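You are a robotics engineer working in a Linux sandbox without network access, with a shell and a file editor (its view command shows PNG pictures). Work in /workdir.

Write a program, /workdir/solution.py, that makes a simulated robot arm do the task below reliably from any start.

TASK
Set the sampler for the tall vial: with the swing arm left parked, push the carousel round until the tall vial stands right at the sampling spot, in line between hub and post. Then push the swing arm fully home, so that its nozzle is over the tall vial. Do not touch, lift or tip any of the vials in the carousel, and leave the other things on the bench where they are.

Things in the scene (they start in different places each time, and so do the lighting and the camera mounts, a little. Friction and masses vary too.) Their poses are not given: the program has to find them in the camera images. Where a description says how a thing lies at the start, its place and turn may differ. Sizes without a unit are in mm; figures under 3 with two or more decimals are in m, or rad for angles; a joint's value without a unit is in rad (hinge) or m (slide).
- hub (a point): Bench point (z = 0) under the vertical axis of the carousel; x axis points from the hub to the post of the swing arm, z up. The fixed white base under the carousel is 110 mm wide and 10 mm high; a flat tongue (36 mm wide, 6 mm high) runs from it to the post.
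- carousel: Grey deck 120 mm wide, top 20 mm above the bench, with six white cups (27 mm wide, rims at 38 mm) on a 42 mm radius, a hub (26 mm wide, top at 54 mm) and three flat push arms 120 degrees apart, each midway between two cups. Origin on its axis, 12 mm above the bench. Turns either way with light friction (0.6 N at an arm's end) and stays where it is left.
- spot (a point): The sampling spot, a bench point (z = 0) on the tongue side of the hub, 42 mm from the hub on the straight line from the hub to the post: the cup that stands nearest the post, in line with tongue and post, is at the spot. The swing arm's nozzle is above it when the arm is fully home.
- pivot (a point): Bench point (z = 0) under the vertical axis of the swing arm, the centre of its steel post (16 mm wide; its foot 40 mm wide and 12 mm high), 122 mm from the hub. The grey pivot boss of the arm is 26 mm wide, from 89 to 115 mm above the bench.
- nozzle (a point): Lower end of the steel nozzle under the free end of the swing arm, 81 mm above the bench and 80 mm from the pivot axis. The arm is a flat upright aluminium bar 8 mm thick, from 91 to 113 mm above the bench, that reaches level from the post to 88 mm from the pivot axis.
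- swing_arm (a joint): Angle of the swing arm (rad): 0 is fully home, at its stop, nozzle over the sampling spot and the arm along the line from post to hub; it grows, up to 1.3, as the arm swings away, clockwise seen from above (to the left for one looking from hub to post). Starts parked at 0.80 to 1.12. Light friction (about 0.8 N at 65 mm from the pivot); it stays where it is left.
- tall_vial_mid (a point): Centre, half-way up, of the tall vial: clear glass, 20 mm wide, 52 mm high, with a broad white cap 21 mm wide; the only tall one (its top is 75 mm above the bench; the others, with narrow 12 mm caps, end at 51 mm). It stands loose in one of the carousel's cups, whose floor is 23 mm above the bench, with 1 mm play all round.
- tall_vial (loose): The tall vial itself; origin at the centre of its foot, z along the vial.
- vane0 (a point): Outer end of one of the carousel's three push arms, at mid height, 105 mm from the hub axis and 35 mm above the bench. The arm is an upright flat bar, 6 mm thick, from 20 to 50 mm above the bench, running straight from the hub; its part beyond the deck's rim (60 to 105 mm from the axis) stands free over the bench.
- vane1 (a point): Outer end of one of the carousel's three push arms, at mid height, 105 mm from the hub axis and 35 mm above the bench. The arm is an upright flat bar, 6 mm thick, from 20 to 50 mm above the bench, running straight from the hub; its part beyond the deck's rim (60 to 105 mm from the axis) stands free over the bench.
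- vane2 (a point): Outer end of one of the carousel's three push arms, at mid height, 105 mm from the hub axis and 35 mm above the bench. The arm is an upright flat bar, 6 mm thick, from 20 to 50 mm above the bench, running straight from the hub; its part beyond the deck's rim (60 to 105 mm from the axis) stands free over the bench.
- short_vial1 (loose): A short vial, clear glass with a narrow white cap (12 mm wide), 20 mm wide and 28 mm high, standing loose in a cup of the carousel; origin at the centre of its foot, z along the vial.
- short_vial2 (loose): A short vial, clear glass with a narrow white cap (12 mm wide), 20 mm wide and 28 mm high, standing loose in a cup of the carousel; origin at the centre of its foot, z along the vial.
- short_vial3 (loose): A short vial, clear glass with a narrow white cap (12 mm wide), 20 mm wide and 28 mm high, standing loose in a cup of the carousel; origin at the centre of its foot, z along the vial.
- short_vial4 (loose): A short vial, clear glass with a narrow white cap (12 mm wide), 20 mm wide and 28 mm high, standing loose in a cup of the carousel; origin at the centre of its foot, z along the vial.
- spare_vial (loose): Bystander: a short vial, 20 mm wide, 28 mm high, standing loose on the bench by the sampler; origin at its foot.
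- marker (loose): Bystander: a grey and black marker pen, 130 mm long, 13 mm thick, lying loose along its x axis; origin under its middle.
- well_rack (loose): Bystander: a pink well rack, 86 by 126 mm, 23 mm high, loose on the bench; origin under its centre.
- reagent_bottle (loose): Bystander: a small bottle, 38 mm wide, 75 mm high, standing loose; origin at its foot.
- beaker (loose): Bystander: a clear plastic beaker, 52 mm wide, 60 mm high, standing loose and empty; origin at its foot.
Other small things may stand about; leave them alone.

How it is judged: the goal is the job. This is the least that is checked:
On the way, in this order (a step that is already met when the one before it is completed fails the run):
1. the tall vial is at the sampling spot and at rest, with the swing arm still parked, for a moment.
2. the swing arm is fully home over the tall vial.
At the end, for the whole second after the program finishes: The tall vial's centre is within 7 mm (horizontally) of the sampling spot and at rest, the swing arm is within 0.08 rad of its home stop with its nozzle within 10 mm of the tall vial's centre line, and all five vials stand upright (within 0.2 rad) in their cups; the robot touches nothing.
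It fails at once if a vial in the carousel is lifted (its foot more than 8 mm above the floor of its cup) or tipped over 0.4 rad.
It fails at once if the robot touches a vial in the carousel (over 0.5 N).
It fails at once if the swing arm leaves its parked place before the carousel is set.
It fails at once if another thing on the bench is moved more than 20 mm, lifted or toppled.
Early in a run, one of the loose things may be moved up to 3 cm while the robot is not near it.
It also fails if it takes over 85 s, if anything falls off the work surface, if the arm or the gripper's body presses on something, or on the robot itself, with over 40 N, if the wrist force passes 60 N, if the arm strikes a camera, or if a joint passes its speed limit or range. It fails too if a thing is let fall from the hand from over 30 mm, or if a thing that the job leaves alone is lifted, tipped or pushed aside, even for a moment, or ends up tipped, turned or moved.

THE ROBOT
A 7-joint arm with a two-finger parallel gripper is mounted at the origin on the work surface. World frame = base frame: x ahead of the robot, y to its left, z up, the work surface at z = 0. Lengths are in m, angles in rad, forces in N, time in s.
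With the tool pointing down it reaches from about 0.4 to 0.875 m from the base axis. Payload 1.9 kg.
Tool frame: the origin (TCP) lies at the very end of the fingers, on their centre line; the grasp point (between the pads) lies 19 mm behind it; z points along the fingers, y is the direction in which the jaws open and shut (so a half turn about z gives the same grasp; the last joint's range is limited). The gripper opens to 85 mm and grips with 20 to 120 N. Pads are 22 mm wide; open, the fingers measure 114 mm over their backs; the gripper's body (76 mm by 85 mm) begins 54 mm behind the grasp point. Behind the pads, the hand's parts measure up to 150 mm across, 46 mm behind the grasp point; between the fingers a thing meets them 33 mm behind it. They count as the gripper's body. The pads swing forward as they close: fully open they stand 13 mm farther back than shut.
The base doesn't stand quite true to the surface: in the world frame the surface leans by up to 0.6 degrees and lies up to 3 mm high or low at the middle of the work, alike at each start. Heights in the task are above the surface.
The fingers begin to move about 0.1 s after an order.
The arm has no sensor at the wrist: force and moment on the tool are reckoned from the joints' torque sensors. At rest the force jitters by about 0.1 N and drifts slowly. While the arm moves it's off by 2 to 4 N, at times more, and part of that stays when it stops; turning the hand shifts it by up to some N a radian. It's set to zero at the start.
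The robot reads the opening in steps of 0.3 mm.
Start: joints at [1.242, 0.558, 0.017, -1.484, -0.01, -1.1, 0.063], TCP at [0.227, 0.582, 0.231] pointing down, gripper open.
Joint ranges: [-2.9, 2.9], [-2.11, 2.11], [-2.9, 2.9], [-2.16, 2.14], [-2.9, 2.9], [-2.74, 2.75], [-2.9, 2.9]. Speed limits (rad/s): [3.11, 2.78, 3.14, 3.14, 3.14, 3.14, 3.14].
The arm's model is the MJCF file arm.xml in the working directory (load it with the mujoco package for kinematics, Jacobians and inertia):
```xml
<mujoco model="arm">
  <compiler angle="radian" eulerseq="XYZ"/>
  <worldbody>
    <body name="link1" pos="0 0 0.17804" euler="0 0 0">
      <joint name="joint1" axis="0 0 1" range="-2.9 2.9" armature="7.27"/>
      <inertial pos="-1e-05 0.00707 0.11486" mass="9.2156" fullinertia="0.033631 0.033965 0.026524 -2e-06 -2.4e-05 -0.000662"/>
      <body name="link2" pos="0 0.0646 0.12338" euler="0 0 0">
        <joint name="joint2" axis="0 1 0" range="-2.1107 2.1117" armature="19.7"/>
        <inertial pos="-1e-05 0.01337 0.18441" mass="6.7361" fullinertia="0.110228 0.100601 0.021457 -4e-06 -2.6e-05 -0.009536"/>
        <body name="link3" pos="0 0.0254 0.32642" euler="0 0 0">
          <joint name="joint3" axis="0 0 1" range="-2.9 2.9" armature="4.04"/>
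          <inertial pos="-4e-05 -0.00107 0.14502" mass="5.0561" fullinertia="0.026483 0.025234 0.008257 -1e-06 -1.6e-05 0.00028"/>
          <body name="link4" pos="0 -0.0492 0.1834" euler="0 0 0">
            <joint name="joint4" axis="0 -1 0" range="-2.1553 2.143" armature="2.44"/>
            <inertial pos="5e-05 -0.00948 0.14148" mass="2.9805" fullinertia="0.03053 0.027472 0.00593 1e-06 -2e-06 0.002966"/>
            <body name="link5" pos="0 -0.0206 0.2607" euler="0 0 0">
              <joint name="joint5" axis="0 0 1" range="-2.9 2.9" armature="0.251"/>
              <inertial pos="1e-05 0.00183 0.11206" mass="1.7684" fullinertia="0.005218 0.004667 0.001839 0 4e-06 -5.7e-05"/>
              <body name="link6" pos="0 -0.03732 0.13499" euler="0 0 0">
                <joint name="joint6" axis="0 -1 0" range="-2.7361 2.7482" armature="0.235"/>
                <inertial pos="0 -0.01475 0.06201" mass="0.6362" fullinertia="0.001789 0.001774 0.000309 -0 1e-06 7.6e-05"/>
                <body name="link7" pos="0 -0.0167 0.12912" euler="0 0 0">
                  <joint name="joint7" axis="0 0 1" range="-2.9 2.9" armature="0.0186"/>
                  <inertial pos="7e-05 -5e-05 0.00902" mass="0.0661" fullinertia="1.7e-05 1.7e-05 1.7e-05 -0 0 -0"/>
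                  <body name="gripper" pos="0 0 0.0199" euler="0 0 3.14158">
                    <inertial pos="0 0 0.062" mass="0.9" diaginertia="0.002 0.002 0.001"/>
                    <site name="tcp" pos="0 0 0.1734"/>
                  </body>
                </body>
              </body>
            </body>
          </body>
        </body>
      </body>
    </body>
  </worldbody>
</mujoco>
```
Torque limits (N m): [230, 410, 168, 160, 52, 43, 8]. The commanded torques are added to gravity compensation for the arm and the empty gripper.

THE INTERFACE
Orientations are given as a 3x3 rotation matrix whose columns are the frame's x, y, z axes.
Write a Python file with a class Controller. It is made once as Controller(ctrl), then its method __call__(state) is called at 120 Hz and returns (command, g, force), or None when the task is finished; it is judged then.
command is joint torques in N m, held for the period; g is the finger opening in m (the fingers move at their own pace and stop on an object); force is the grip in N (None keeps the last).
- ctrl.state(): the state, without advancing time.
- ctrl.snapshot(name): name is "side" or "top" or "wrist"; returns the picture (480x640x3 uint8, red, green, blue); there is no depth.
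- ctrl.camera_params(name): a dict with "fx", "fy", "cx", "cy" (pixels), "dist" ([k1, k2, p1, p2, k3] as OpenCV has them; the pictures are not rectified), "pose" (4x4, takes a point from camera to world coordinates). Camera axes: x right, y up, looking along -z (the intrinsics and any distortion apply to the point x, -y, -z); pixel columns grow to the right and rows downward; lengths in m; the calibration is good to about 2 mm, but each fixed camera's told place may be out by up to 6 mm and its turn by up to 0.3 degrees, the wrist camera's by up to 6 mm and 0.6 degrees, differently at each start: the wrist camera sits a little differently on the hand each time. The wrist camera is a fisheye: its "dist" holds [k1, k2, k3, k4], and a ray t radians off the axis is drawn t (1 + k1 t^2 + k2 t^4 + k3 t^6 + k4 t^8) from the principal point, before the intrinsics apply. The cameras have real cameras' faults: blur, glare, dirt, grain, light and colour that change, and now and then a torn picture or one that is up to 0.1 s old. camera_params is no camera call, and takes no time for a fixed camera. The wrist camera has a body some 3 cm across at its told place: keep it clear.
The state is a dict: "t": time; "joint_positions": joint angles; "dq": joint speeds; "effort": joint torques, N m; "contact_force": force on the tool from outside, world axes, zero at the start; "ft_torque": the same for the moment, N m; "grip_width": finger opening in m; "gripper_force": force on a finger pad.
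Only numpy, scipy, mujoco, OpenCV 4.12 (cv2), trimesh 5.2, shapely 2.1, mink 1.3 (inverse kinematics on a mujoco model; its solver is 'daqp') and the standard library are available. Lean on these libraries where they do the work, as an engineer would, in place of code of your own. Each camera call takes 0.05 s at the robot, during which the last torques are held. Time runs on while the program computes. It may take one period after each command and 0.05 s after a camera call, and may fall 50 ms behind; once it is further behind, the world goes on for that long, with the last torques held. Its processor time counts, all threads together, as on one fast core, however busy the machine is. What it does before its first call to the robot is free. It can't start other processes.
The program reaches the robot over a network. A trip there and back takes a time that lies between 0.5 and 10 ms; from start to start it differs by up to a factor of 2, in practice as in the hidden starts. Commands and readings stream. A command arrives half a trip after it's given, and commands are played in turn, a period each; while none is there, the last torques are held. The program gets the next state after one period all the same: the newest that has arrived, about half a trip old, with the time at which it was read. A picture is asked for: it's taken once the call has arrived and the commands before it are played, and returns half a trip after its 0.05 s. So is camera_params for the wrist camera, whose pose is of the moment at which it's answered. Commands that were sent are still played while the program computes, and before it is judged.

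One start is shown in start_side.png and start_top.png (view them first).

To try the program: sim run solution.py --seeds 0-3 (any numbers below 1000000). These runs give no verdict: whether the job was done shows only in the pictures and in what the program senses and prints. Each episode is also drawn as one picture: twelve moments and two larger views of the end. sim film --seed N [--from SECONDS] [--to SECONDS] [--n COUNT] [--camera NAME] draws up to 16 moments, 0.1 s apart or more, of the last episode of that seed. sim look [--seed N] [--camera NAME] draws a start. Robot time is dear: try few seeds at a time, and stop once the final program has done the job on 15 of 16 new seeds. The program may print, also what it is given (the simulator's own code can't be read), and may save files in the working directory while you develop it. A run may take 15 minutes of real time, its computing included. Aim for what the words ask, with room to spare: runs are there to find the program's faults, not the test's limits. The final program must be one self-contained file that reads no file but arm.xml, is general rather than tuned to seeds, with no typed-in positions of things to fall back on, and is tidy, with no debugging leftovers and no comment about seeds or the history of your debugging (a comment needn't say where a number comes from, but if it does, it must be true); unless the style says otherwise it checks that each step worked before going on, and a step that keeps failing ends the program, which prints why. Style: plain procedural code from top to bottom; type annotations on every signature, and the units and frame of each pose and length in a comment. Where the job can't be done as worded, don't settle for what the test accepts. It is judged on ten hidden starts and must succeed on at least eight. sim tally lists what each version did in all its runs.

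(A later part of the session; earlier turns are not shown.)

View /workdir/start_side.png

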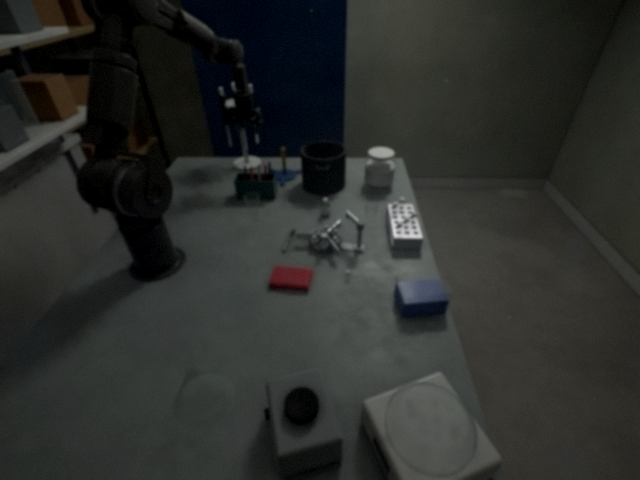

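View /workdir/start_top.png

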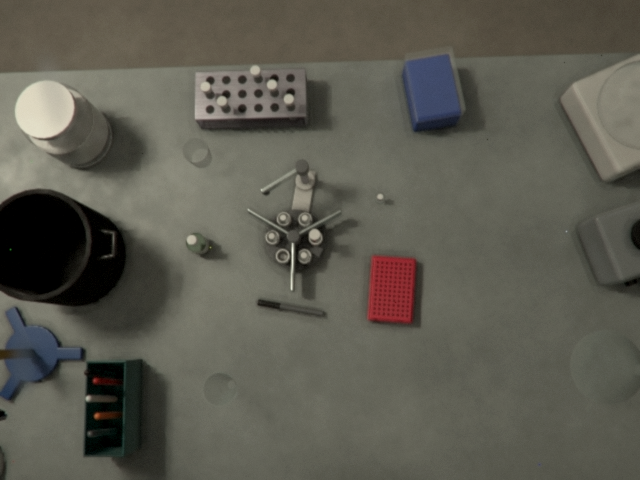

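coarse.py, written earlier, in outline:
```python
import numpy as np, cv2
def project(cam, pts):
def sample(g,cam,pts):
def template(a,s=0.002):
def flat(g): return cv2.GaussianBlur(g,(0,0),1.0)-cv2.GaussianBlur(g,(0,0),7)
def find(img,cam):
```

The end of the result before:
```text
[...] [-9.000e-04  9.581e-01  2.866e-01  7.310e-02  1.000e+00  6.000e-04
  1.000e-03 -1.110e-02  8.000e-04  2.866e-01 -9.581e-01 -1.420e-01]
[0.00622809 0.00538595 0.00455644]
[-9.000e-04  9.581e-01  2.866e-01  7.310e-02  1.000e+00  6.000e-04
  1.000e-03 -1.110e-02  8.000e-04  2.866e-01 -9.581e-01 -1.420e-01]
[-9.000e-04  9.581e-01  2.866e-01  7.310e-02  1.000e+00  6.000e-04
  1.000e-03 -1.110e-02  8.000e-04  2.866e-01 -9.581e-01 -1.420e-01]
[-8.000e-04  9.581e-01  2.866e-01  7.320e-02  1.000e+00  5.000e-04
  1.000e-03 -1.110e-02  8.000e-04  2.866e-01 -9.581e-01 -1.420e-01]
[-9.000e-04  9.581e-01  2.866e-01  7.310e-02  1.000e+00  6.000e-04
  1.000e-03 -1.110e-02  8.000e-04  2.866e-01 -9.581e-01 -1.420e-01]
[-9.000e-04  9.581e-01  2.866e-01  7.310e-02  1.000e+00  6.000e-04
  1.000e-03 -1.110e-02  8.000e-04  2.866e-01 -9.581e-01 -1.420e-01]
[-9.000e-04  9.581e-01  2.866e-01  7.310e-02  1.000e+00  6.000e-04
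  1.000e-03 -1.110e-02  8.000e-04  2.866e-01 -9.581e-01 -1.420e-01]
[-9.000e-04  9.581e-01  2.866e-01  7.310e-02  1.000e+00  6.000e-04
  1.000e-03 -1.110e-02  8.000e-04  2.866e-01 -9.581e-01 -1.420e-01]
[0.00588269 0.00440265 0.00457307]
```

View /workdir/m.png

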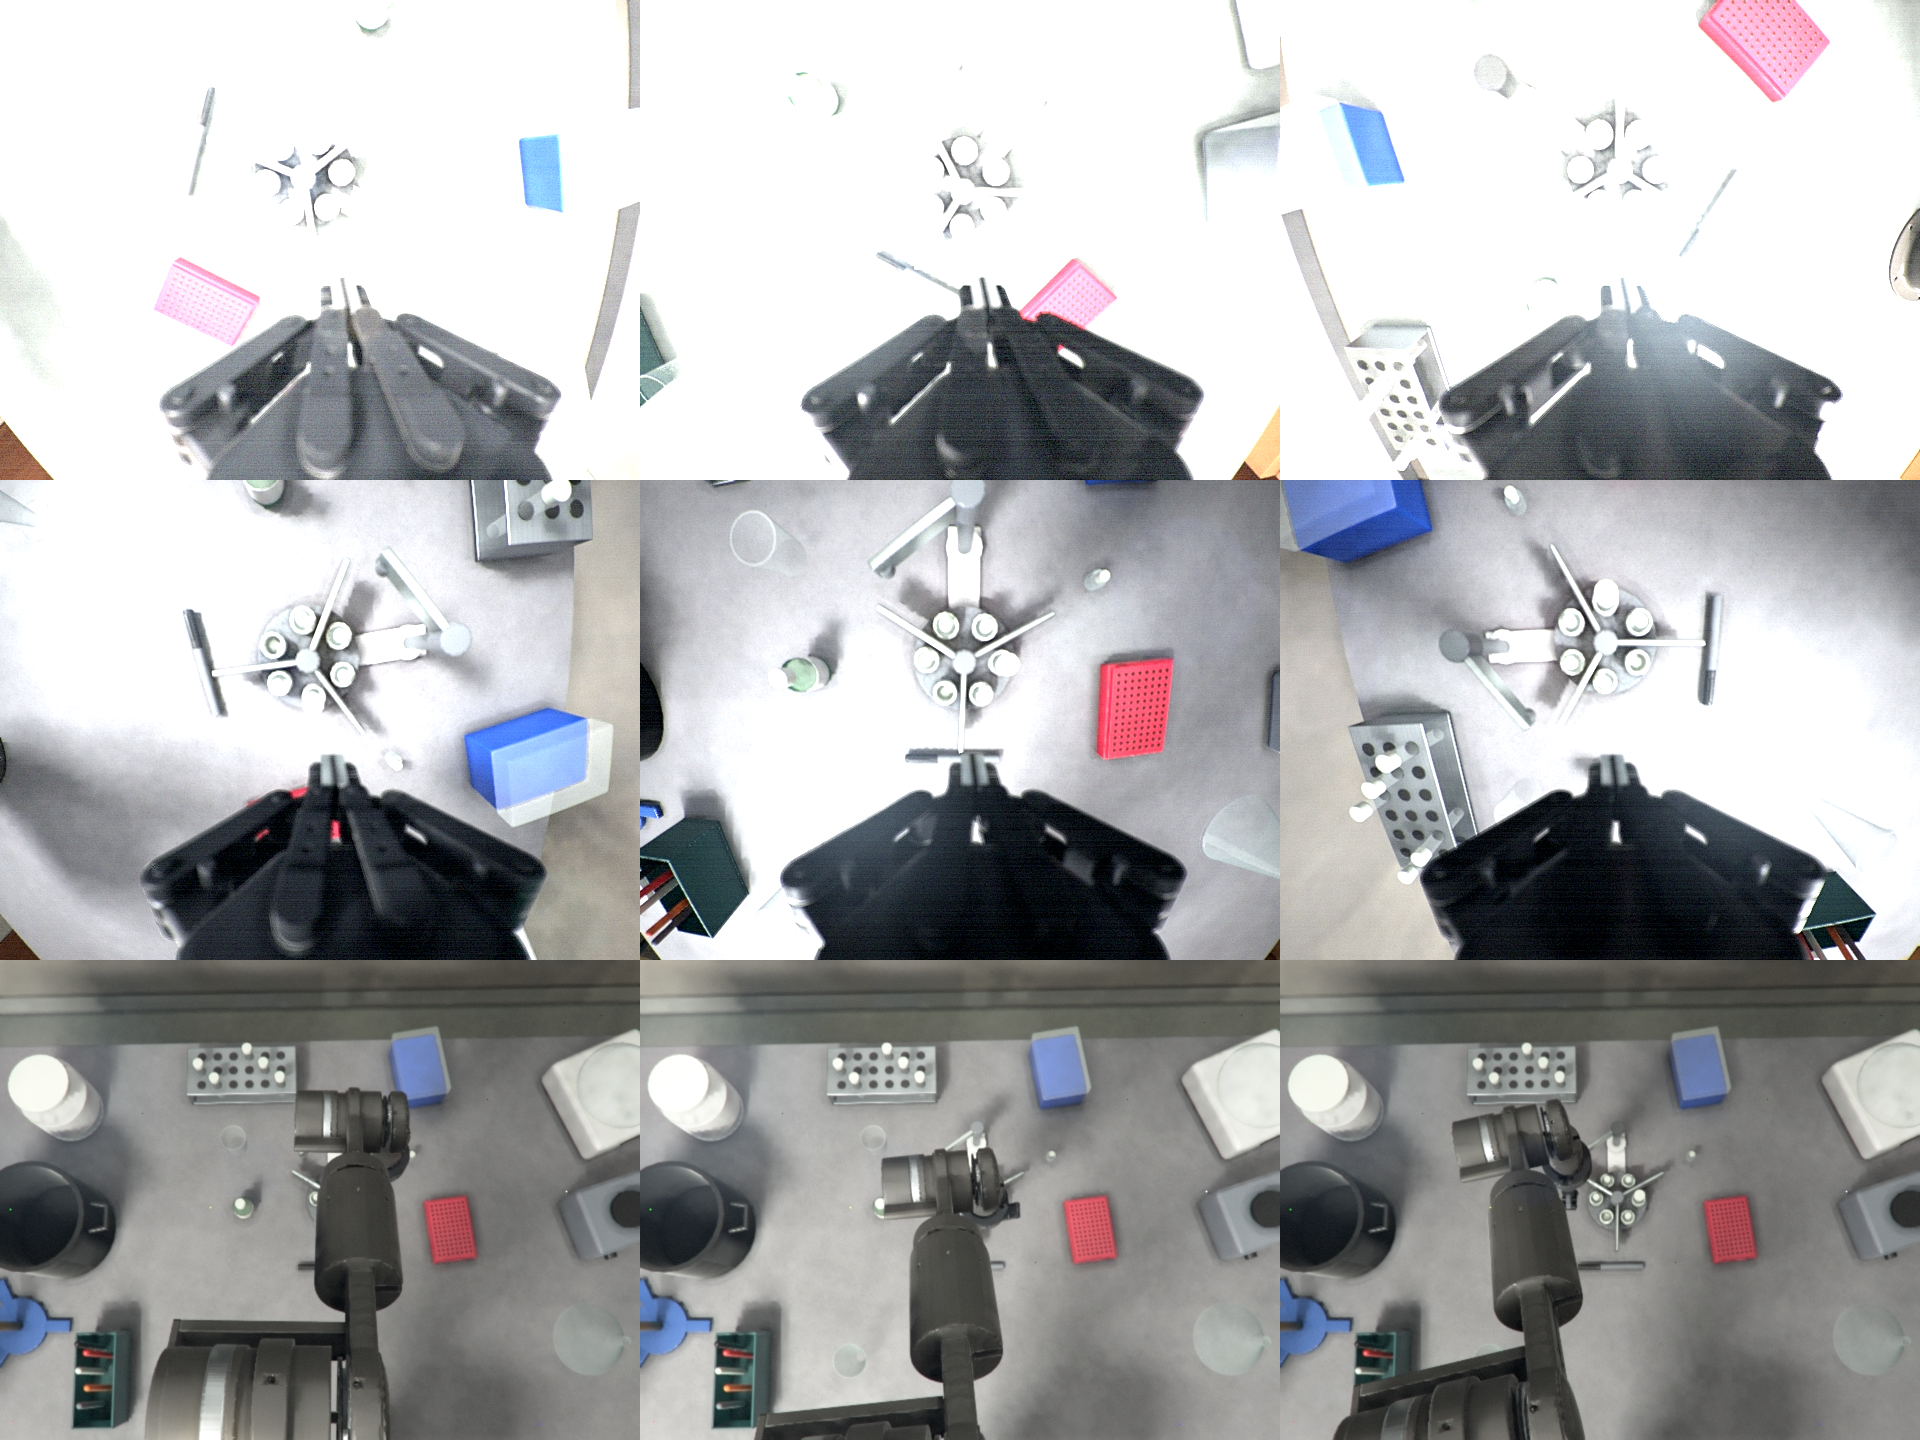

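```bash
cd /workdir; for s in $(seq 8 39); do sim look --seed $s --camera top; done | tail -1
python - <<'E'
import cv2,numpy as np,pickle,glob
from coarse import *
np.set_printoptions(precision=3,suppress=True,linewidth=150)
for f in sorted(glob.glob('data/g_*')):
    P,L=pickle.load(open(f,'rb'))
    print(P[0][2]['pose'][:3].ravel(),P[0][2]['fx'],P[0][2]['cx'])
    tau=L[:,21:28];dq=L[:,31:38]
    for j in range(7):
        m=abs(dq[:,j])>0.01
        if m.sum()<20: continue
        acc=np.gradient(cv2.GaussianBlur(dq[:,j].copy(),(0,0),4).ravel())*120
        A=np.c_[np.sign(dq[m,j]),dq[m,j],acc[m],np.ones(m.sum())]
        print(j,np.linalg.lstsq(A,tau[m,j],rcond=None)[0],np.diff(dq[-30:,j]).std())
cam=pickle.load(open(sorted(glob.glob('data/g_*'))[0],'rb'))[0][0][2]
I=[]
for i in list(range(1,9))+list(range(10,42)):
    im=cv2.imread(f'pics/look_{i}.png');r=find(im[...,::-1],cam);print(i,np.array(r),round(np.hypot(*r[:2]),3))
    u,v=project(cam,np.array([r[0]+0.02,r[1],0.04])).astype(int)
    I.append(im[v-120:v+120,u-120:u+120])
cv2.imwrite('m.png',np.vstack([np.hstack(I[8*r:8*r+8]) for r in range(5)]))
E
```

View /workdir/m.png

```text
picture: /workdir/pics/look_41.png
[-0.007  0.988 -0.151  0.383 -1.    -0.007  0.002  0.03   0.001  0.151  0.989  1.211] 614.5333333333333 326.0333333333333
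0 [13.796 14.438  8.1   -0.094] 0.0009777325779589557
1 [21.101 21.883 22.769 -0.067] 0.0008533025951286606
2 [ 11.294 -55.611   7.339  -0.267] 0.0010397131092195228
3 [13.75   9.912  2.929 -0.015] 0.0007346510835366368
4 [ 4.433 -3.748  0.732  0.029] 0.0008202317988089769
5 [ 2.004  0.815  0.266 -0.028] 0.0008086940694021233
6 [0.563 0.277 0.021 0.   ] 0.001210238851935778
[-0.02   0.987 -0.16   0.366 -1.    -0.021 -0.002  0.041 -0.005  0.16   0.987  1.232] 614.5333333333333 326.0333333333333
0 [13.809 14.426  8.534 -0.092] 0.000935354794696689
1 [21.461 21.382 22.912  0.084] 0.0004992492005568826
2 [ 11.034 -50.113   7.456  -0.405] 0.0006183629540933499
3 [13.809  9.733  3.009  0.004] 0.0010930001504328637
4 [ 2.22  -4.004  0.707  2.22 ] 0.0006452437761986057
5 [ 2.001  0.827  0.269 -0.022] 0.0009749928284565155
6 [0.563 0.277 0.022 0.   ] 0.0011199728710881763
1 [ 0.522 -0.126 -0.663  0.489  0.677  0.27   0.468  0.024] 0.537
2 [0.594 0.006 0.    1.047 0.709 0.301 0.553 0.002] 0.594
3 [ 0.602 -0.06  -0.663  0.209  0.617  0.321  0.686  0.033] 0.605
4 [ 0.562  0.02  -0.14   0.838  0.581  0.282  0.416  0.201] 0.562
5 [ 0.51  -0.046 -0.576  0.349  0.671  0.283  0.383  0.01 ] 0.512
6 [ 0.544  0.162 -0.017  0.908  0.622  0.296  0.484  0.095] 0.568
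7 [ 0.52  -0.026  0.087  1.117  0.702  0.286  0.432  0.012] 0.521
8 [ 0.528  0.164 -0.977  1.117  0.649  0.27   0.186  0.166] 0.553
10 [0.572 0.002 0.017 0.977 0.661 0.29  0.417 0.022] 0.572
11 [ 0.586 -0.014  0.017  1.257  0.6    0.302  0.356  0.038] 0.586
12 [ 0.54   0.034 -0.576  0.628  0.679  0.259  0.544  0.014] 0.541
13 [ 0.492 -0.116 -0.89   0.     0.637  0.297  0.354  0.085] 0.505
14 [ 0.58   0.042 -0.244  0.628  0.682  0.272  0.432  0.139] 0.582
15 [ 0.552  0.172 -0.436  0.419  0.593  0.294  0.395  0.101] 0.578
16 [ 0.574 -0.01   0.559  1.676  0.617  0.36   0.433  0.13 ] 0.574
17 [ 0.562  0.158 -0.297  0.698  0.629  0.261  0.567  0.115] 0.584
18 [ 0.588 -0.12  -0.593  0.628  0.579  0.333  0.459  0.039] 0.6
19 [ 0.584 -0.09  -0.593  0.489  0.677  0.274  0.373  0.029] 0.591
20 [ 0.61   0.028 -0.192  0.838  0.606  0.274  0.499  0.012] 0.611
21 [ 0.574 -0.008 -0.908  0.14   0.669  0.26   0.43   0.079] 0.574
22 [ 0.56  -0.1   -0.663  0.559  0.661  0.311  0.53   0.09 ] 0.569
23 [ 0.57  -0.014 -0.122  0.768  0.566  0.292  0.399  0.166] 0.57
24 [ 0.57  -0.06   0.017  1.187  0.639  0.266  0.523  0.219] 0.573
25 [ 0.542 -0.04  -1.745  0.349  0.628  0.272  0.206  0.092] 0.543
26 [ 0.576 -0.104  0.052  0.977  0.638  0.325  0.515  0.044] 0.585
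27 [ 0.532 -0.146  0.07   1.187  0.601  0.3    0.339  0.262] 0.552
28 [0.574 0.048 0.349 1.257 0.715 0.314 0.305 0.004] 0.576
29 [ 0.532 -0.064 -0.628  0.279  0.528  0.301  0.546  0.22 ] 0.536
30 [ 0.558  0.158 -0.122  1.117  0.608  0.227  0.511  0.175] 0.58
31 [ 0.526 -0.116 -0.785  0.209  0.634  0.294  0.48   0.186] 0.539
32 [ 0.562 -0.082 -0.157  0.768  0.622  0.346  0.467  0.096] 0.568
33 [ 0.532 -0.048  0.227  1.117  0.657  0.285  0.631  0.054] 0.534
34 [ 0.588 -0.024 -0.279  0.838  0.681  0.299  0.392  0.035] 0.588
35 [ 0.54   0.076 -0.052  1.047  0.727  0.28   0.556  0.137] 0.545
36 [ 0.538 -0.006 -0.262  0.908  0.668  0.28   0.462  0.264] 0.538
37 [0.532 0.062 0.262 1.466 0.614 0.264 0.7   0.044] 0.536
38 [ 0.546 -0.084 -0.332  0.768  0.629  0.276  0.3    0.187] 0.552
39 [ 0.576 -0.062  0.052  0.977  0.619  0.285  0.504  0.093] 0.579
40 [ 0.582 -0.126  0.105  1.117  0.552  0.311  0.513  0.351] 0.595
41 [ 0.552  0.084 -0.087  0.838  0.635  0.243  0.265  0.089] 0.558
```

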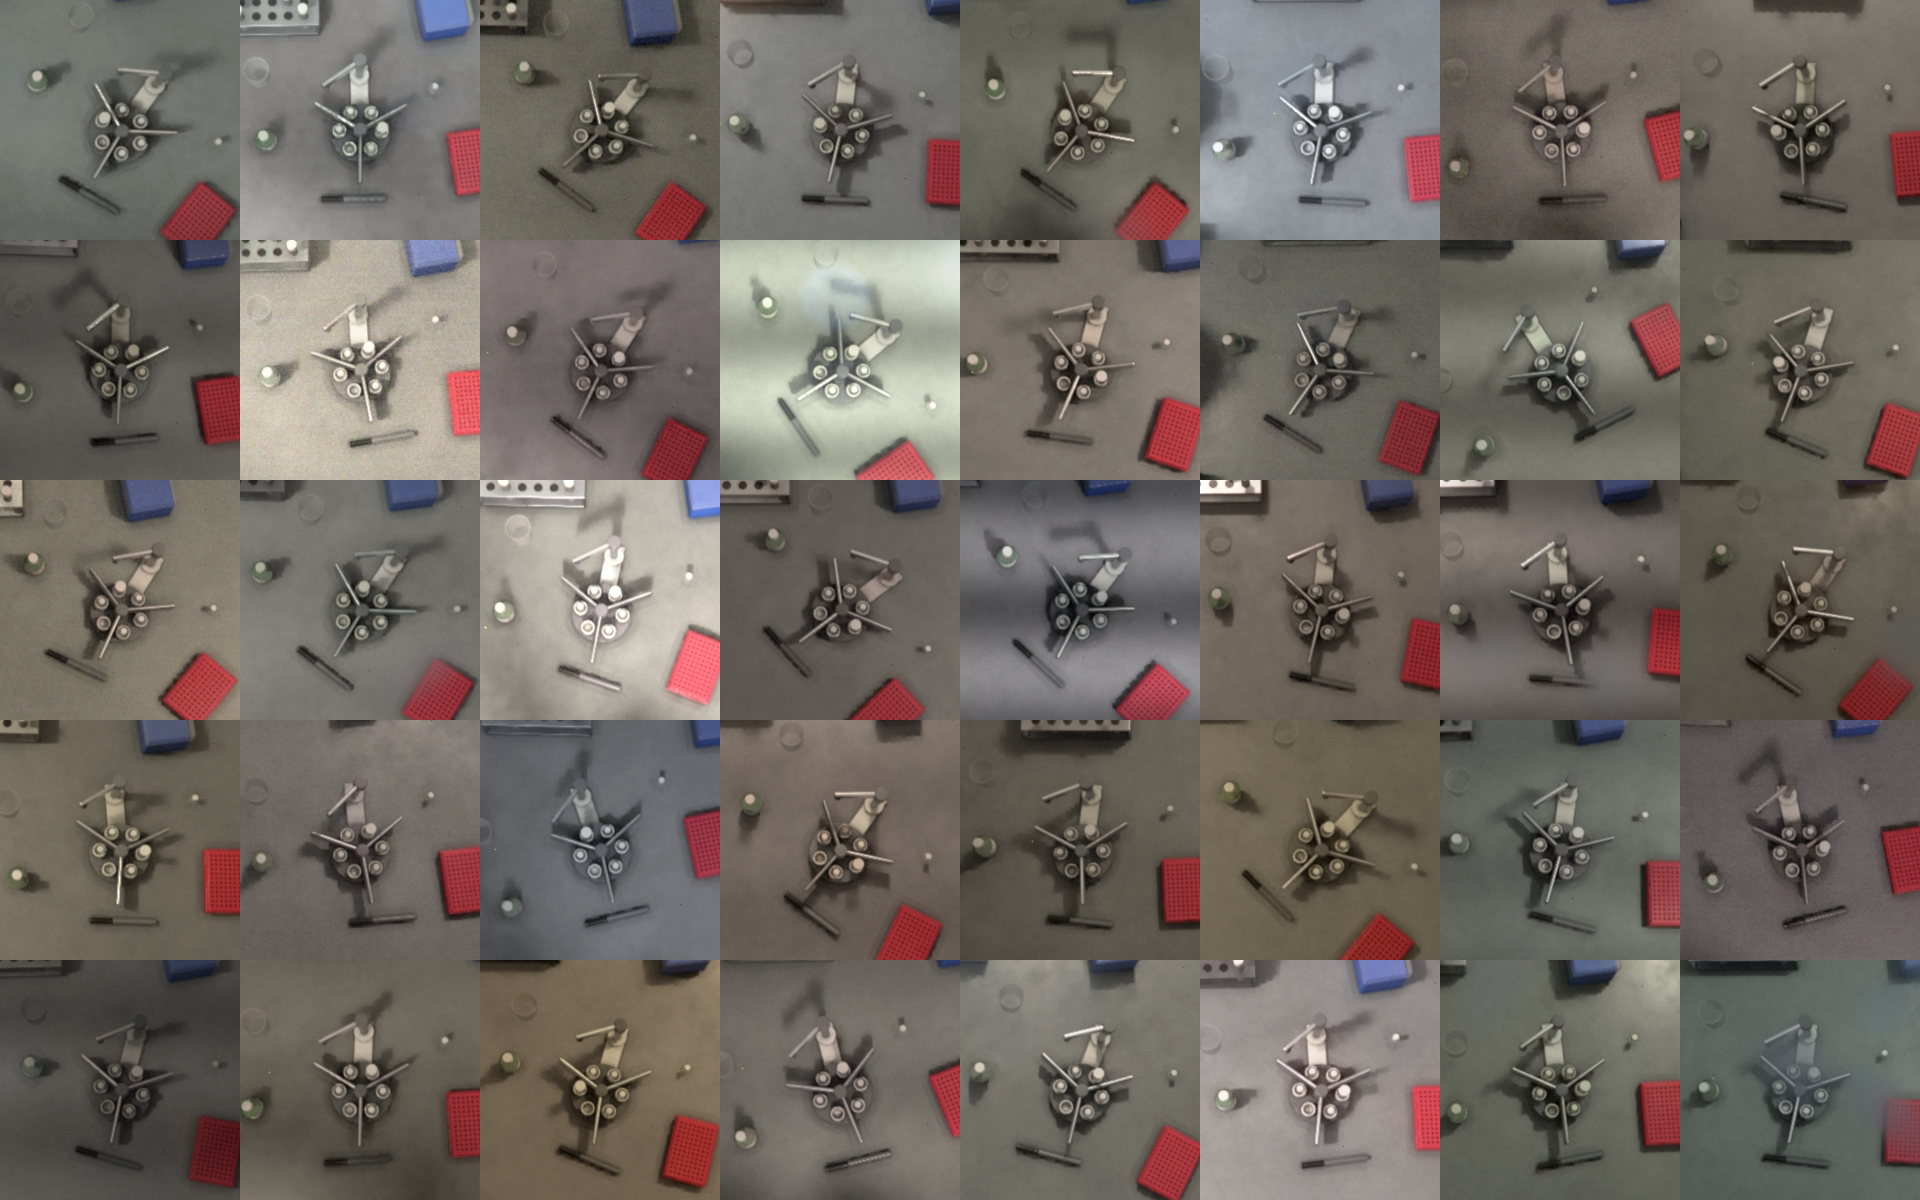

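```bash
cd /workdir; cat > part_a.py <<'E'
"""Set the sampler: turn the tall vial to the sampling spot, then push the swing arm home.

The sampler is measured by fitting a drawn model of it to the top camera's picture while the
robot stands aside. The shut fingers do the pushing, and each push is followed by a new look.

Units are m, rad, s and N. "World" is the robot's base frame. A horizontal point is a complex
number x + iy, and angles count anticlockwise seen from above (the swing angle clockwise).
A "tool pose" is the array [x, y, z, yaw]: the TCP in the world (m) and the world heading of
the tool's x axis (rad), fingers pointing down.
"""
from collections.abc import Callable, Generator
from dataclasses import dataclass, field
from typing import Any, NamedTuple

import cv2
import mink
import mujoco
import numpy as np
import shapely
from scipy.optimize import least_squares

Command = tuple[np.ndarray, float, float]  # joint torques (N m), opening (m), grip (N)
Steps = Generator[Command, None, Any]      # a stage of the job: one command per period

# Sampler: horizontal lengths in m.
CUP_RADIUS = 0.042       # hub axis to a cup's centre, and to the spot
POST_DISTANCE = 0.122    # hub axis to pivot axis
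VANE_LENGTH = 0.105      # from the hub axis
VANE_HALF = 0.003        # half a vane's thickness
SWING_LENGTH = 0.088     # from the pivot axis
SWING_HALF = 0.004       # half the swing arm's thickness
BOSS_RADIUS = 0.013
PARKED = (0.80, 1.12)    # rad, range of the parked swing angle

# Vision.
CROP = 88                # pixels, half the side of the window round the hub
SUBPIXELS = 3            # the model is drawn this much finer than the picture
FACES = 26               # number of differently shaded faces in the model


class Failure(Exception):
    """A step could not be done; the message says why."""


class Sampler(NamedTuple):
    """The sampler's state, in the world as the top camera's told pose has it."""
    x: float      # m, hub axis
    y: float      # m, hub axis
    yaw: float    # rad, heading from hub to post
    turn: float   # rad, heading from the hub to the tall vial's cup
    swing: float  # rad, swing arm's angle from home
    hand: int     # +1 or -1: the nearest vane's heading is turn + hand * 30 degrees


class View(NamedTuple):
    """A square window of the top picture."""
    camera: dict
    corner: np.ndarray  # pixels, column and row of the window's first pixel
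    detail: np.ndarray  # grey values with the slow changes of light taken out


# ---------------------------------------------------------------- geometry

def unit(angle: Any) -> Any:
    """Horizontal unit vector(s) with the given heading(s) (rad)."""
    return np.exp(1j * angle)


def wrap(angle: float) -> float:
    """The same angle (rad) within -pi..pi."""
    return float(np.angle(unit(angle)))


def hub(s: Sampler) -> complex:
    """Hub axis (m, world)."""
    return complex(s.x, s.y)


def pivot(s: Sampler) -> complex:
    """Pivot axis (m, world)."""
    return hub(s) + POST_DISTANCE * unit(s.yaw)


def vane_headings(s: Sampler) -> np.ndarray:
    """World headings (rad) from the hub along the three vanes."""
    return s.turn + s.hand * np.pi / 6 + np.arange(3) * 2 * np.pi / 3


def swing_heading(s: Sampler) -> float:
    """World heading (rad) from the pivot along the swing arm."""
    return s.yaw + np.pi - s.swing


def disc(centre: complex, radius: float) -> np.ndarray:
    """Outline (m, in the centre's frame) of a circle."""
    return centre + radius * unit(np.linspace(0, 2 * np.pi, 20, endpoint=False))


def bar(origin: complex, heading: float, start: float, end: float, half: float) -> np.ndarray:
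    """Corners (m, in the origin's frame) of a rectangle lying along a ray from the origin."""
    corners = np.array([start, end, end, start]) + 1j * half * np.array([-1, -1, 1, 1])
    return origin + corners * unit(heading)


# ---------------------------------------------------------------- vision

def project(camera: dict, points: np.ndarray, height: Any) -> np.ndarray:
    """Pixels (column, row) of horizontal points at the given height(s) (m, world)."""
    world = np.stack([points.real, points.imag, np.broadcast_to(height, points.shape)], -1)
    pose = np.asarray(camera["pose"])  # camera to world, m
    local = (world - pose[:3, 3]) @ pose[:3, :3] * [1, -1, -1]
    ray = local[..., :2] / local[..., 2:]
    r2 = (ray ** 2).sum(-1, keepdims=True)
    k1, k2, _, _, k3 = camera["dist"]
    ray = ray * (1 + r2 * (k1 + r2 * (k2 + r2 * k3)))
    return (ray * [camera["fx"], camera["fy"]] + [camera["cx"], camera["cy"]]).astype(np.float32)


def sample(grey: np.ndarray, camera: dict, points: np.ndarray, height: float) -> np.ndarray:
    """Grey values at a 2-D array of horizontal points at one height (m, world)."""
    return cv2.remap(grey, project(camera, points, height), None, cv2.INTER_LINEAR,
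                     borderMode=cv2.BORDER_REPLICATE)


def detail(image: np.ndarray, blur: float) -> np.ndarray:
    """The image blurred by `blur` pixels, less its local mean."""
    return cv2.GaussianBlur(image, (0, 0), blur) - cv2.blur(image, (13, 13))


def find_carousel(grey: np.ndarray, camera: dict) -> tuple[complex, float]:
    """Rough hub (m, world) and world heading of one vane (rad), by template search."""
    cell, half = 0.002, 55  # m per map cell; template's half side in cells
    bench = np.arange(0.25, 0.95, cell)[:, None] + 1j * np.arange(-0.5, 0.5, cell)  # m, world
    plan = detail(np.log(sample(grey, camera, bench, 0.045) + 10), 1.0)
    axis = np.arange(-half, half + 1) * cell
    best = (-1.0, 0j, 0.0)
    for heading in np.radians(np.arange(0, 120, 4)):
        local = (axis[:, None] + 1j * axis) * unit(-heading)  # m, from the hub, x along a vane
        template = np.where(abs(local) < 0.060, -0.6, 0.0).astype(np.float32)
        for k in range(6):
            template[abs(local - CUP_RADIUS * unit((k + 0.5) * np.pi / 3)) < 0.0135] = 1
        for k in range(3):
            along = local * unit(-2 * np.pi * k / 3)
            template[(abs(along.imag) < 0.0035) & (along.real > 0.013)
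                     & (along.real < VANE_LENGTH)] = 1
        scores = cv2.matchTemplate(plan, detail(template, 1.0), cv2.TM_CCOEFF_NORMED)
        _, score, _, (col, row) = cv2.minMaxLoc(scores)
        if score > best[0]:
            best = (score, bench[row + half, col + half], heading)
    return best[1], best[2]


def prisms(s: Sampler) -> list[tuple[np.ndarray, float, float, int]]:
    """The sampler as upright prisms in drawing order.

    Each is (outline in the world, bottom, top, material), in m, heights above the bench.
    """
    centre, post = hub(s), pivot(s)
    cups = centre + CUP_RADIUS * unit(s.turn + np.arange(6) * np.pi / 3)
    parts = [(bar(centre, s.yaw, 0.0, 0.140, 0.018), 0.0, 0.006, 0),      # tongue
             (disc(post, 0.020), 0.006, 0.012, 1),                        # post's foot
             (disc(centre, 0.060), 0.012, 0.020, 2)]                      # deck
    parts += [(disc(cup, 0.0135), 0.020, 0.038, 3) for cup in cups]
    parts += [(disc(cup, 0.0105), 0.038, 0.038, 4) for cup in cups]       # cups' mouths
    parts += [(bar(centre, heading, 0.012, VANE_LENGTH, VANE_HALF), 0.020, 0.050, 5 + k)
              for k, heading in enumerate(vane_headings(s))]
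    parts += [(disc(cup, 0.006), 0.045, 0.051, 8) for cup in cups[1:]]    # narrow caps
    parts += [(disc(centre, 0.013), 0.048, 0.054, 9),                     # hub
              (disc(cups[0], 0.0105), 0.045, 0.075, 8),                   # tall vial
              (disc(post, 0.008), 0.012, 0.089, 10),
              (bar(post, swing_heading(s), 0.0, SWING_LENGTH, SWING_HALF), 0.091, 0.113, 11),
              (disc(post, BOSS_RADIUS), 0.100, 0.115, 12)]
    return parts


def draw(view: View, s: Sampler) -> np.ndarray:
    """Fine map of the face seen in the window: 0 bench, 2m + 1 side, 2m + 2 top of material m."""
    labels = np.zeros((2 * CROP * SUBPIXELS,) * 2, np.uint8)
    for outline, bottom, top, material in prisms(s):
        pixels = project(view.camera, np.stack([outline, outline]), np.array([[bottom], [top]]))
        fixed = np.rint(((pixels - view.corner + 0.5) * SUBPIXELS - 0.5) * 16).astype(np.int32)
        cv2.fillConvexPoly(labels, cv2.convexHull(fixed.reshape(-1, 2)), 2 * material + 1, shift=4)
        cv2.fillConvexPoly(labels, fixed[1], 2 * material + 2, shift=4)
    return labels


def shade(view: View, s: Sampler) -> tuple[np.ndarray, float]:
    """Grey value of each face that best explains the window, and the share left unexplained."""
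    side = 2 * CROP
    index = np.arange(side * SUBPIXELS) // SUBPIXELS
    bins = (index[:, None] * side + index) * (FACES + 1) + draw(view, s)
    cover = np.bincount(bins.ravel(), minlength=side * side * (FACES + 1)) / SUBPIXELS ** 2
    cover = cover.astype(np.float32).reshape(side, side, FACES + 1)
    basis = detail(cover, 1.1).reshape(side * side, -1)[:, 1:]
    seen = view.detail.ravel()
    greys = np.linalg.solve(basis.T @ basis + 0.3 * np.eye(FACES), basis.T @ seen)
    left = seen - basis @ greys.astype(np.float32)
    return np.r_[0, greys].astype(np.float32), float(left @ left / (seen @ seen))


def best_of(view: View, guesses: list[Sampler]) -> Sampler:
    """The guess that explains the window best."""
    return guesses[int(np.argmin([shade(view, s)[1] for s in guesses]))]


def refine(view: View, s: Sampler, free: tuple[str, ...]) -> Sampler:
    """Adjust the named fields of the sampler until its drawing matches the window."""
    steps = {"x": 0.0007, "y": 0.0007, "yaw": 0.007, "turn": 0.01, "swing": 0.012}  # m or rad

    def moved(counts: np.ndarray) -> Sampler:
        return s._replace(**{k: getattr(s, k) + n * steps[k] for k, n in zip(free, counts)})

    def residual(counts: np.ndarray) -> np.ndarray:
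        drawn = cv2.resize(greys[draw(view, moved(counts))], view.detail.shape,
                           interpolation=cv2.INTER_AREA)
        return (detail(drawn, 1.1) - view.detail).ravel().astype(float)

    def jacobian(counts: np.ndarray) -> np.ndarray:
        return np.stack([(residual(counts + d) - residual(counts - d)) / 2
                         for d in np.eye(len(free))], 1)

    for _ in range(3):
        greys = shade(view, s)[0]
        s = moved(least_squares(residual, np.zeros(len(free)), jacobian, loss="soft_l1",
                                f_scale=float(view.detail.std()), max_nfev=4).x)
    return s


def window(grey: np.ndarray, camera: dict, centre: complex) -> View:
    """The window of the picture round the hub (m, world)."""
    middle = np.rint(project(camera, np.array([centre]), 0.08)[0])  # pixels
    crop = cv2.getRectSubPix(grey, (2 * CROP, 2 * CROP), tuple(map(float, middle - 0.5)))
    return View(camera, middle - CROP, detail(crop, 0.5))


def cap_brightness(grey: np.ndarray, camera: dict, s: Sampler) -> np.ndarray:
    """Per cup, the tall vial's first: grey value of the darker part of where a broad cap would be."""
    cups = hub(s) + CUP_RADIUS * unit(s.turn + np.arange(6) * np.pi / 3)  # m, world
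    cap = np.concatenate([disc(0j, r) for r in (0.003, 0.006, 0.008)])    # m, from a cup's axis
    return np.percentile(sample(grey, camera, cups[:, None] + cap, 0.075), 20, axis=1)


def locate(grey: np.ndarray, camera: dict) -> tuple[Sampler, View]:
    """Find the whole sampler, its swing arm parked, with no earlier estimate."""
    centre, vane = find_carousel(grey, camera)
    view = window(grey, camera, centre)
    s = Sampler(centre.real, centre.imag, 0.0, vane - np.pi / 6, np.mean(PARKED), 1)
    s = best_of(view, [s._replace(yaw=a) for a in np.radians(np.arange(-180, 180, 5))])
    s = refine(view, s, ("x", "y", "yaw", "turn"))
    s = best_of(view, [s._replace(turn=s.turn + k * np.pi / 3, hand=(-1) ** k) for k in range(6)])
    s = best_of(view, [s._replace(swing=a) for a in np.arange(PARKED[0] - 0.04, PARKED[1] + 0.06, 0.04)])
    return refine(view, s, ("x", "y", "yaw", "turn", "swing")), view
E
cat > tv.py <<'E'
from part_a import *
import pickle,glob,time
cv2.setNumThreads(1)
np.set_printoptions(precision=3,suppress=True,linewidth=150)
cam=pickle.load(open(sorted(glob.glob('data/g_*'))[0],'rb'))[0][0][2]
def overlay(im,view,s):
    c=view.corner.astype(int);o=cv2.resize(im[c[1]:c[1]+2*CROP,c[0]:c[0]+2*CROP],None,fx=3,fy=3,interpolation=cv2.INTER_CUBIC)
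    o=cv2.normalize(o,None,0,255,cv2.NORM_MINMAX)
    l=draw(view,s);t=np.where(l%2==0,l,0);e=(t!=np.roll(t,1,0))|(t!=np.roll(t,1,1));o[e]=o[e]*0.5+[0,0,127];return o[20:-84,52:-52]
if __name__=='__main__':
  I=[]
  for i in list(range(1,9))+list(range(10,42)):
    im=cv2.imread(f'pics/look_{i}.png');g=cv2.cvtColor(im,cv2.COLOR_BGR2GRAY).astype(np.float32)
    t=time.process_time();s,v=locate(g,cam);t=time.process_time()-t
    b=cap_brightness(g,cam,s)
    m=np.array([shade(v,s._replace(turn=s.turn + k * np.pi / 3, hand=s.hand*(-1) ** k))[1] for k in range(6)])
    print(i,np.array(s),round(np.degrees(wrap(s.turn-s.yaw)),1),'%.3f %.3f %.2f %.1fs'%(m[0],m[1:].min()-m[0],b[0]/b[1:].max(),t))
    I.append(overlay(im,v,s))
  for k in range(2): cv2.imwrite(f'm{k}.png',np.vstack([np.hstack(I[20*k+5*r:20*k+5*r+5]) for r in range(4)]))
E
OMP_NUM_THREADS=1 OPENBLAS_NUM_THREADS=1 python tv.py
```

View /workdir/m0.png

```text
1 [ 0.521 -0.126 -0.646  1.01   1.037 -1.   ] 94.8 0.284 0.050 1.56 1.4s
2 [0.594 0.007 0.005 4.691 0.948 1.   ] -91.5 0.317 0.036 1.38 1.3s
3 [ 0.602 -0.061 -0.674 -0.306  0.839  1.   ] 21.1 0.362 0.041 1.59 1.4s
4 [ 0.563  0.019 -0.121  1.331  0.904 -1.   ] 83.2 0.407 0.016 1.53 1.4s
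5 [ 0.511 -0.045 -0.616  0.861  0.96  -1.   ] 84.6 0.334 0.022 1.59 1.3s
6 [ 0.543  0.161 -0.009  5.594  1.016 -1.   ] -39.0 0.345 0.035 1.50 1.3s
7 [ 0.52  -0.026  0.104  4.76   0.96   1.   ] -93.2 0.307 0.046 1.56 1.4s
8 [ 0.528  0.164 -0.044  1.643  0.961 -1.   ] 96.6 0.307 0.032 1.60 1.4s
10 [ 0.572  0.003 -0.009  5.687  0.92  -1.   ] -33.7 0.355 0.024 1.36 1.3s
11 [ 0.586 -0.013  0.03   5.931  0.898 -1.   ] -21.9 0.423 0.023 1.31 1.5s
12 [ 0.54   0.033 -0.559  5.316  0.907 -1.   ] -23.4 0.367 0.034 1.49 1.4s
13 [ 0.492 -0.116 -0.896 -0.492  0.907  1.   ] 23.2 0.454 0.014 1.07 1.5s
14 [ 0.58   0.042 -0.271  4.307  1.133  1.   ] -97.7 0.331 0.021 1.57 1.5s
15 [ 0.552  0.172 -0.426  5.161  0.938 -1.   ] -39.9 0.340 0.029 1.56 1.6s
16 [ 0.573 -0.011  0.554  5.345  1.062  1.   ] -85.5 0.412 0.019 1.48 1.6s
17 [ 0.561  0.158 -0.296  1.215  0.971 -1.   ] 86.6 0.378 0.033 1.54 1.5s
18 [ 0.588 -0.12  -0.581  0.082  0.811  1.   ] 38.0 0.426 0.018 1.56 1.6s
19 [ 0.584 -0.09  -0.592 -0.032  0.898  1.   ] 32.1 0.319 0.043 1.47 1.5s
20 [ 0.609  0.028 -0.212  5.577  0.996 -1.   ] -28.3 0.402 0.037 1.17 1.6s
21 [ 0.575 -0.008 -0.939  3.793  0.957  1.   ] -88.9 0.347 0.032 1.47 1.5s
22 [ 0.56  -0.1   -0.644  5.267  0.907 -1.   ] -21.3 0.424 0.020 1.37 1.5s
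23 [ 0.569 -0.014 -0.112  4.463  1.051  1.   ] -97.8 0.408 0.020 1.56 1.6s
24 [ 0.569 -0.06   0.035  4.868  1.029  1.   ] -83.1 0.304 0.033 1.46 1.4s
25 [ 0.542 -0.04  -0.589 -0.172  1.135  1.   ] 23.9 0.356 0.000 1.65 1.6s
26 [ 0.576 -0.104  0.06   4.62   1.068  1.   ] -98.7 0.300 0.051 1.59 1.6s
27 [ 0.532 -0.146  0.058  5.923  0.817 -1.   ] -24.0 0.416 0.010 1.50 1.8s
28 [0.574 0.048 0.328 0.737 0.898 1.   ] 23.4 0.365 0.039 1.43 1.6s
29 [ 0.532 -0.063 -0.638  3.976  0.917  1.   ] -95.6 0.371 0.020 1.55 1.7s
30 [ 0.558  0.157 -0.13   5.797  1.052 -1.   ] -20.4 0.343 0.019 1.60 1.6s
31 [ 0.527 -0.116 -0.772 -0.285  0.92   1.   ] 27.9 0.305 0.041 1.59 1.6s
32 [ 0.562 -0.082 -0.162  5.468  0.857 -1.   ] -37.4 0.390 0.020 1.54 1.6s
33 [ 0.533 -0.048  0.207  4.791  1.12   1.   ] -97.4 0.439 0.025 1.66 1.6s
34 [ 0.588 -0.024 -0.27   5.548  0.905 -1.   ] -26.7 0.318 0.033 1.62 1.8s
35 [ 0.54   0.076 -0.139  5.741  1.068 -1.   ] -23.1 0.339 0.037 1.56 1.8s
36 [ 0.538 -0.005 -0.297  1.415  0.96  -1.   ] 98.1 0.354 0.018 1.47 1.6s
37 [ 0.531  0.063  0.244  6.151  1.032 -1.   ] -21.5 0.356 0.051 1.52 1.6s
38 [ 0.545 -0.084 -0.394  5.499  0.929 -1.   ] -22.4 0.337 0.023 1.63 1.6s
39 [ 0.575 -0.061  0.045  4.599  0.92   1.   ] -99.1 0.311 0.048 1.41 1.5s
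40 [ 0.583 -0.125  0.096  4.798  1.04   1.   ] -90.6 0.383 0.029 1.70 1.5s
41 [ 0.552  0.085 -0.112  2.415  0.954  1.   ] 144.8 0.402 0.012 0.58 1.6s
```

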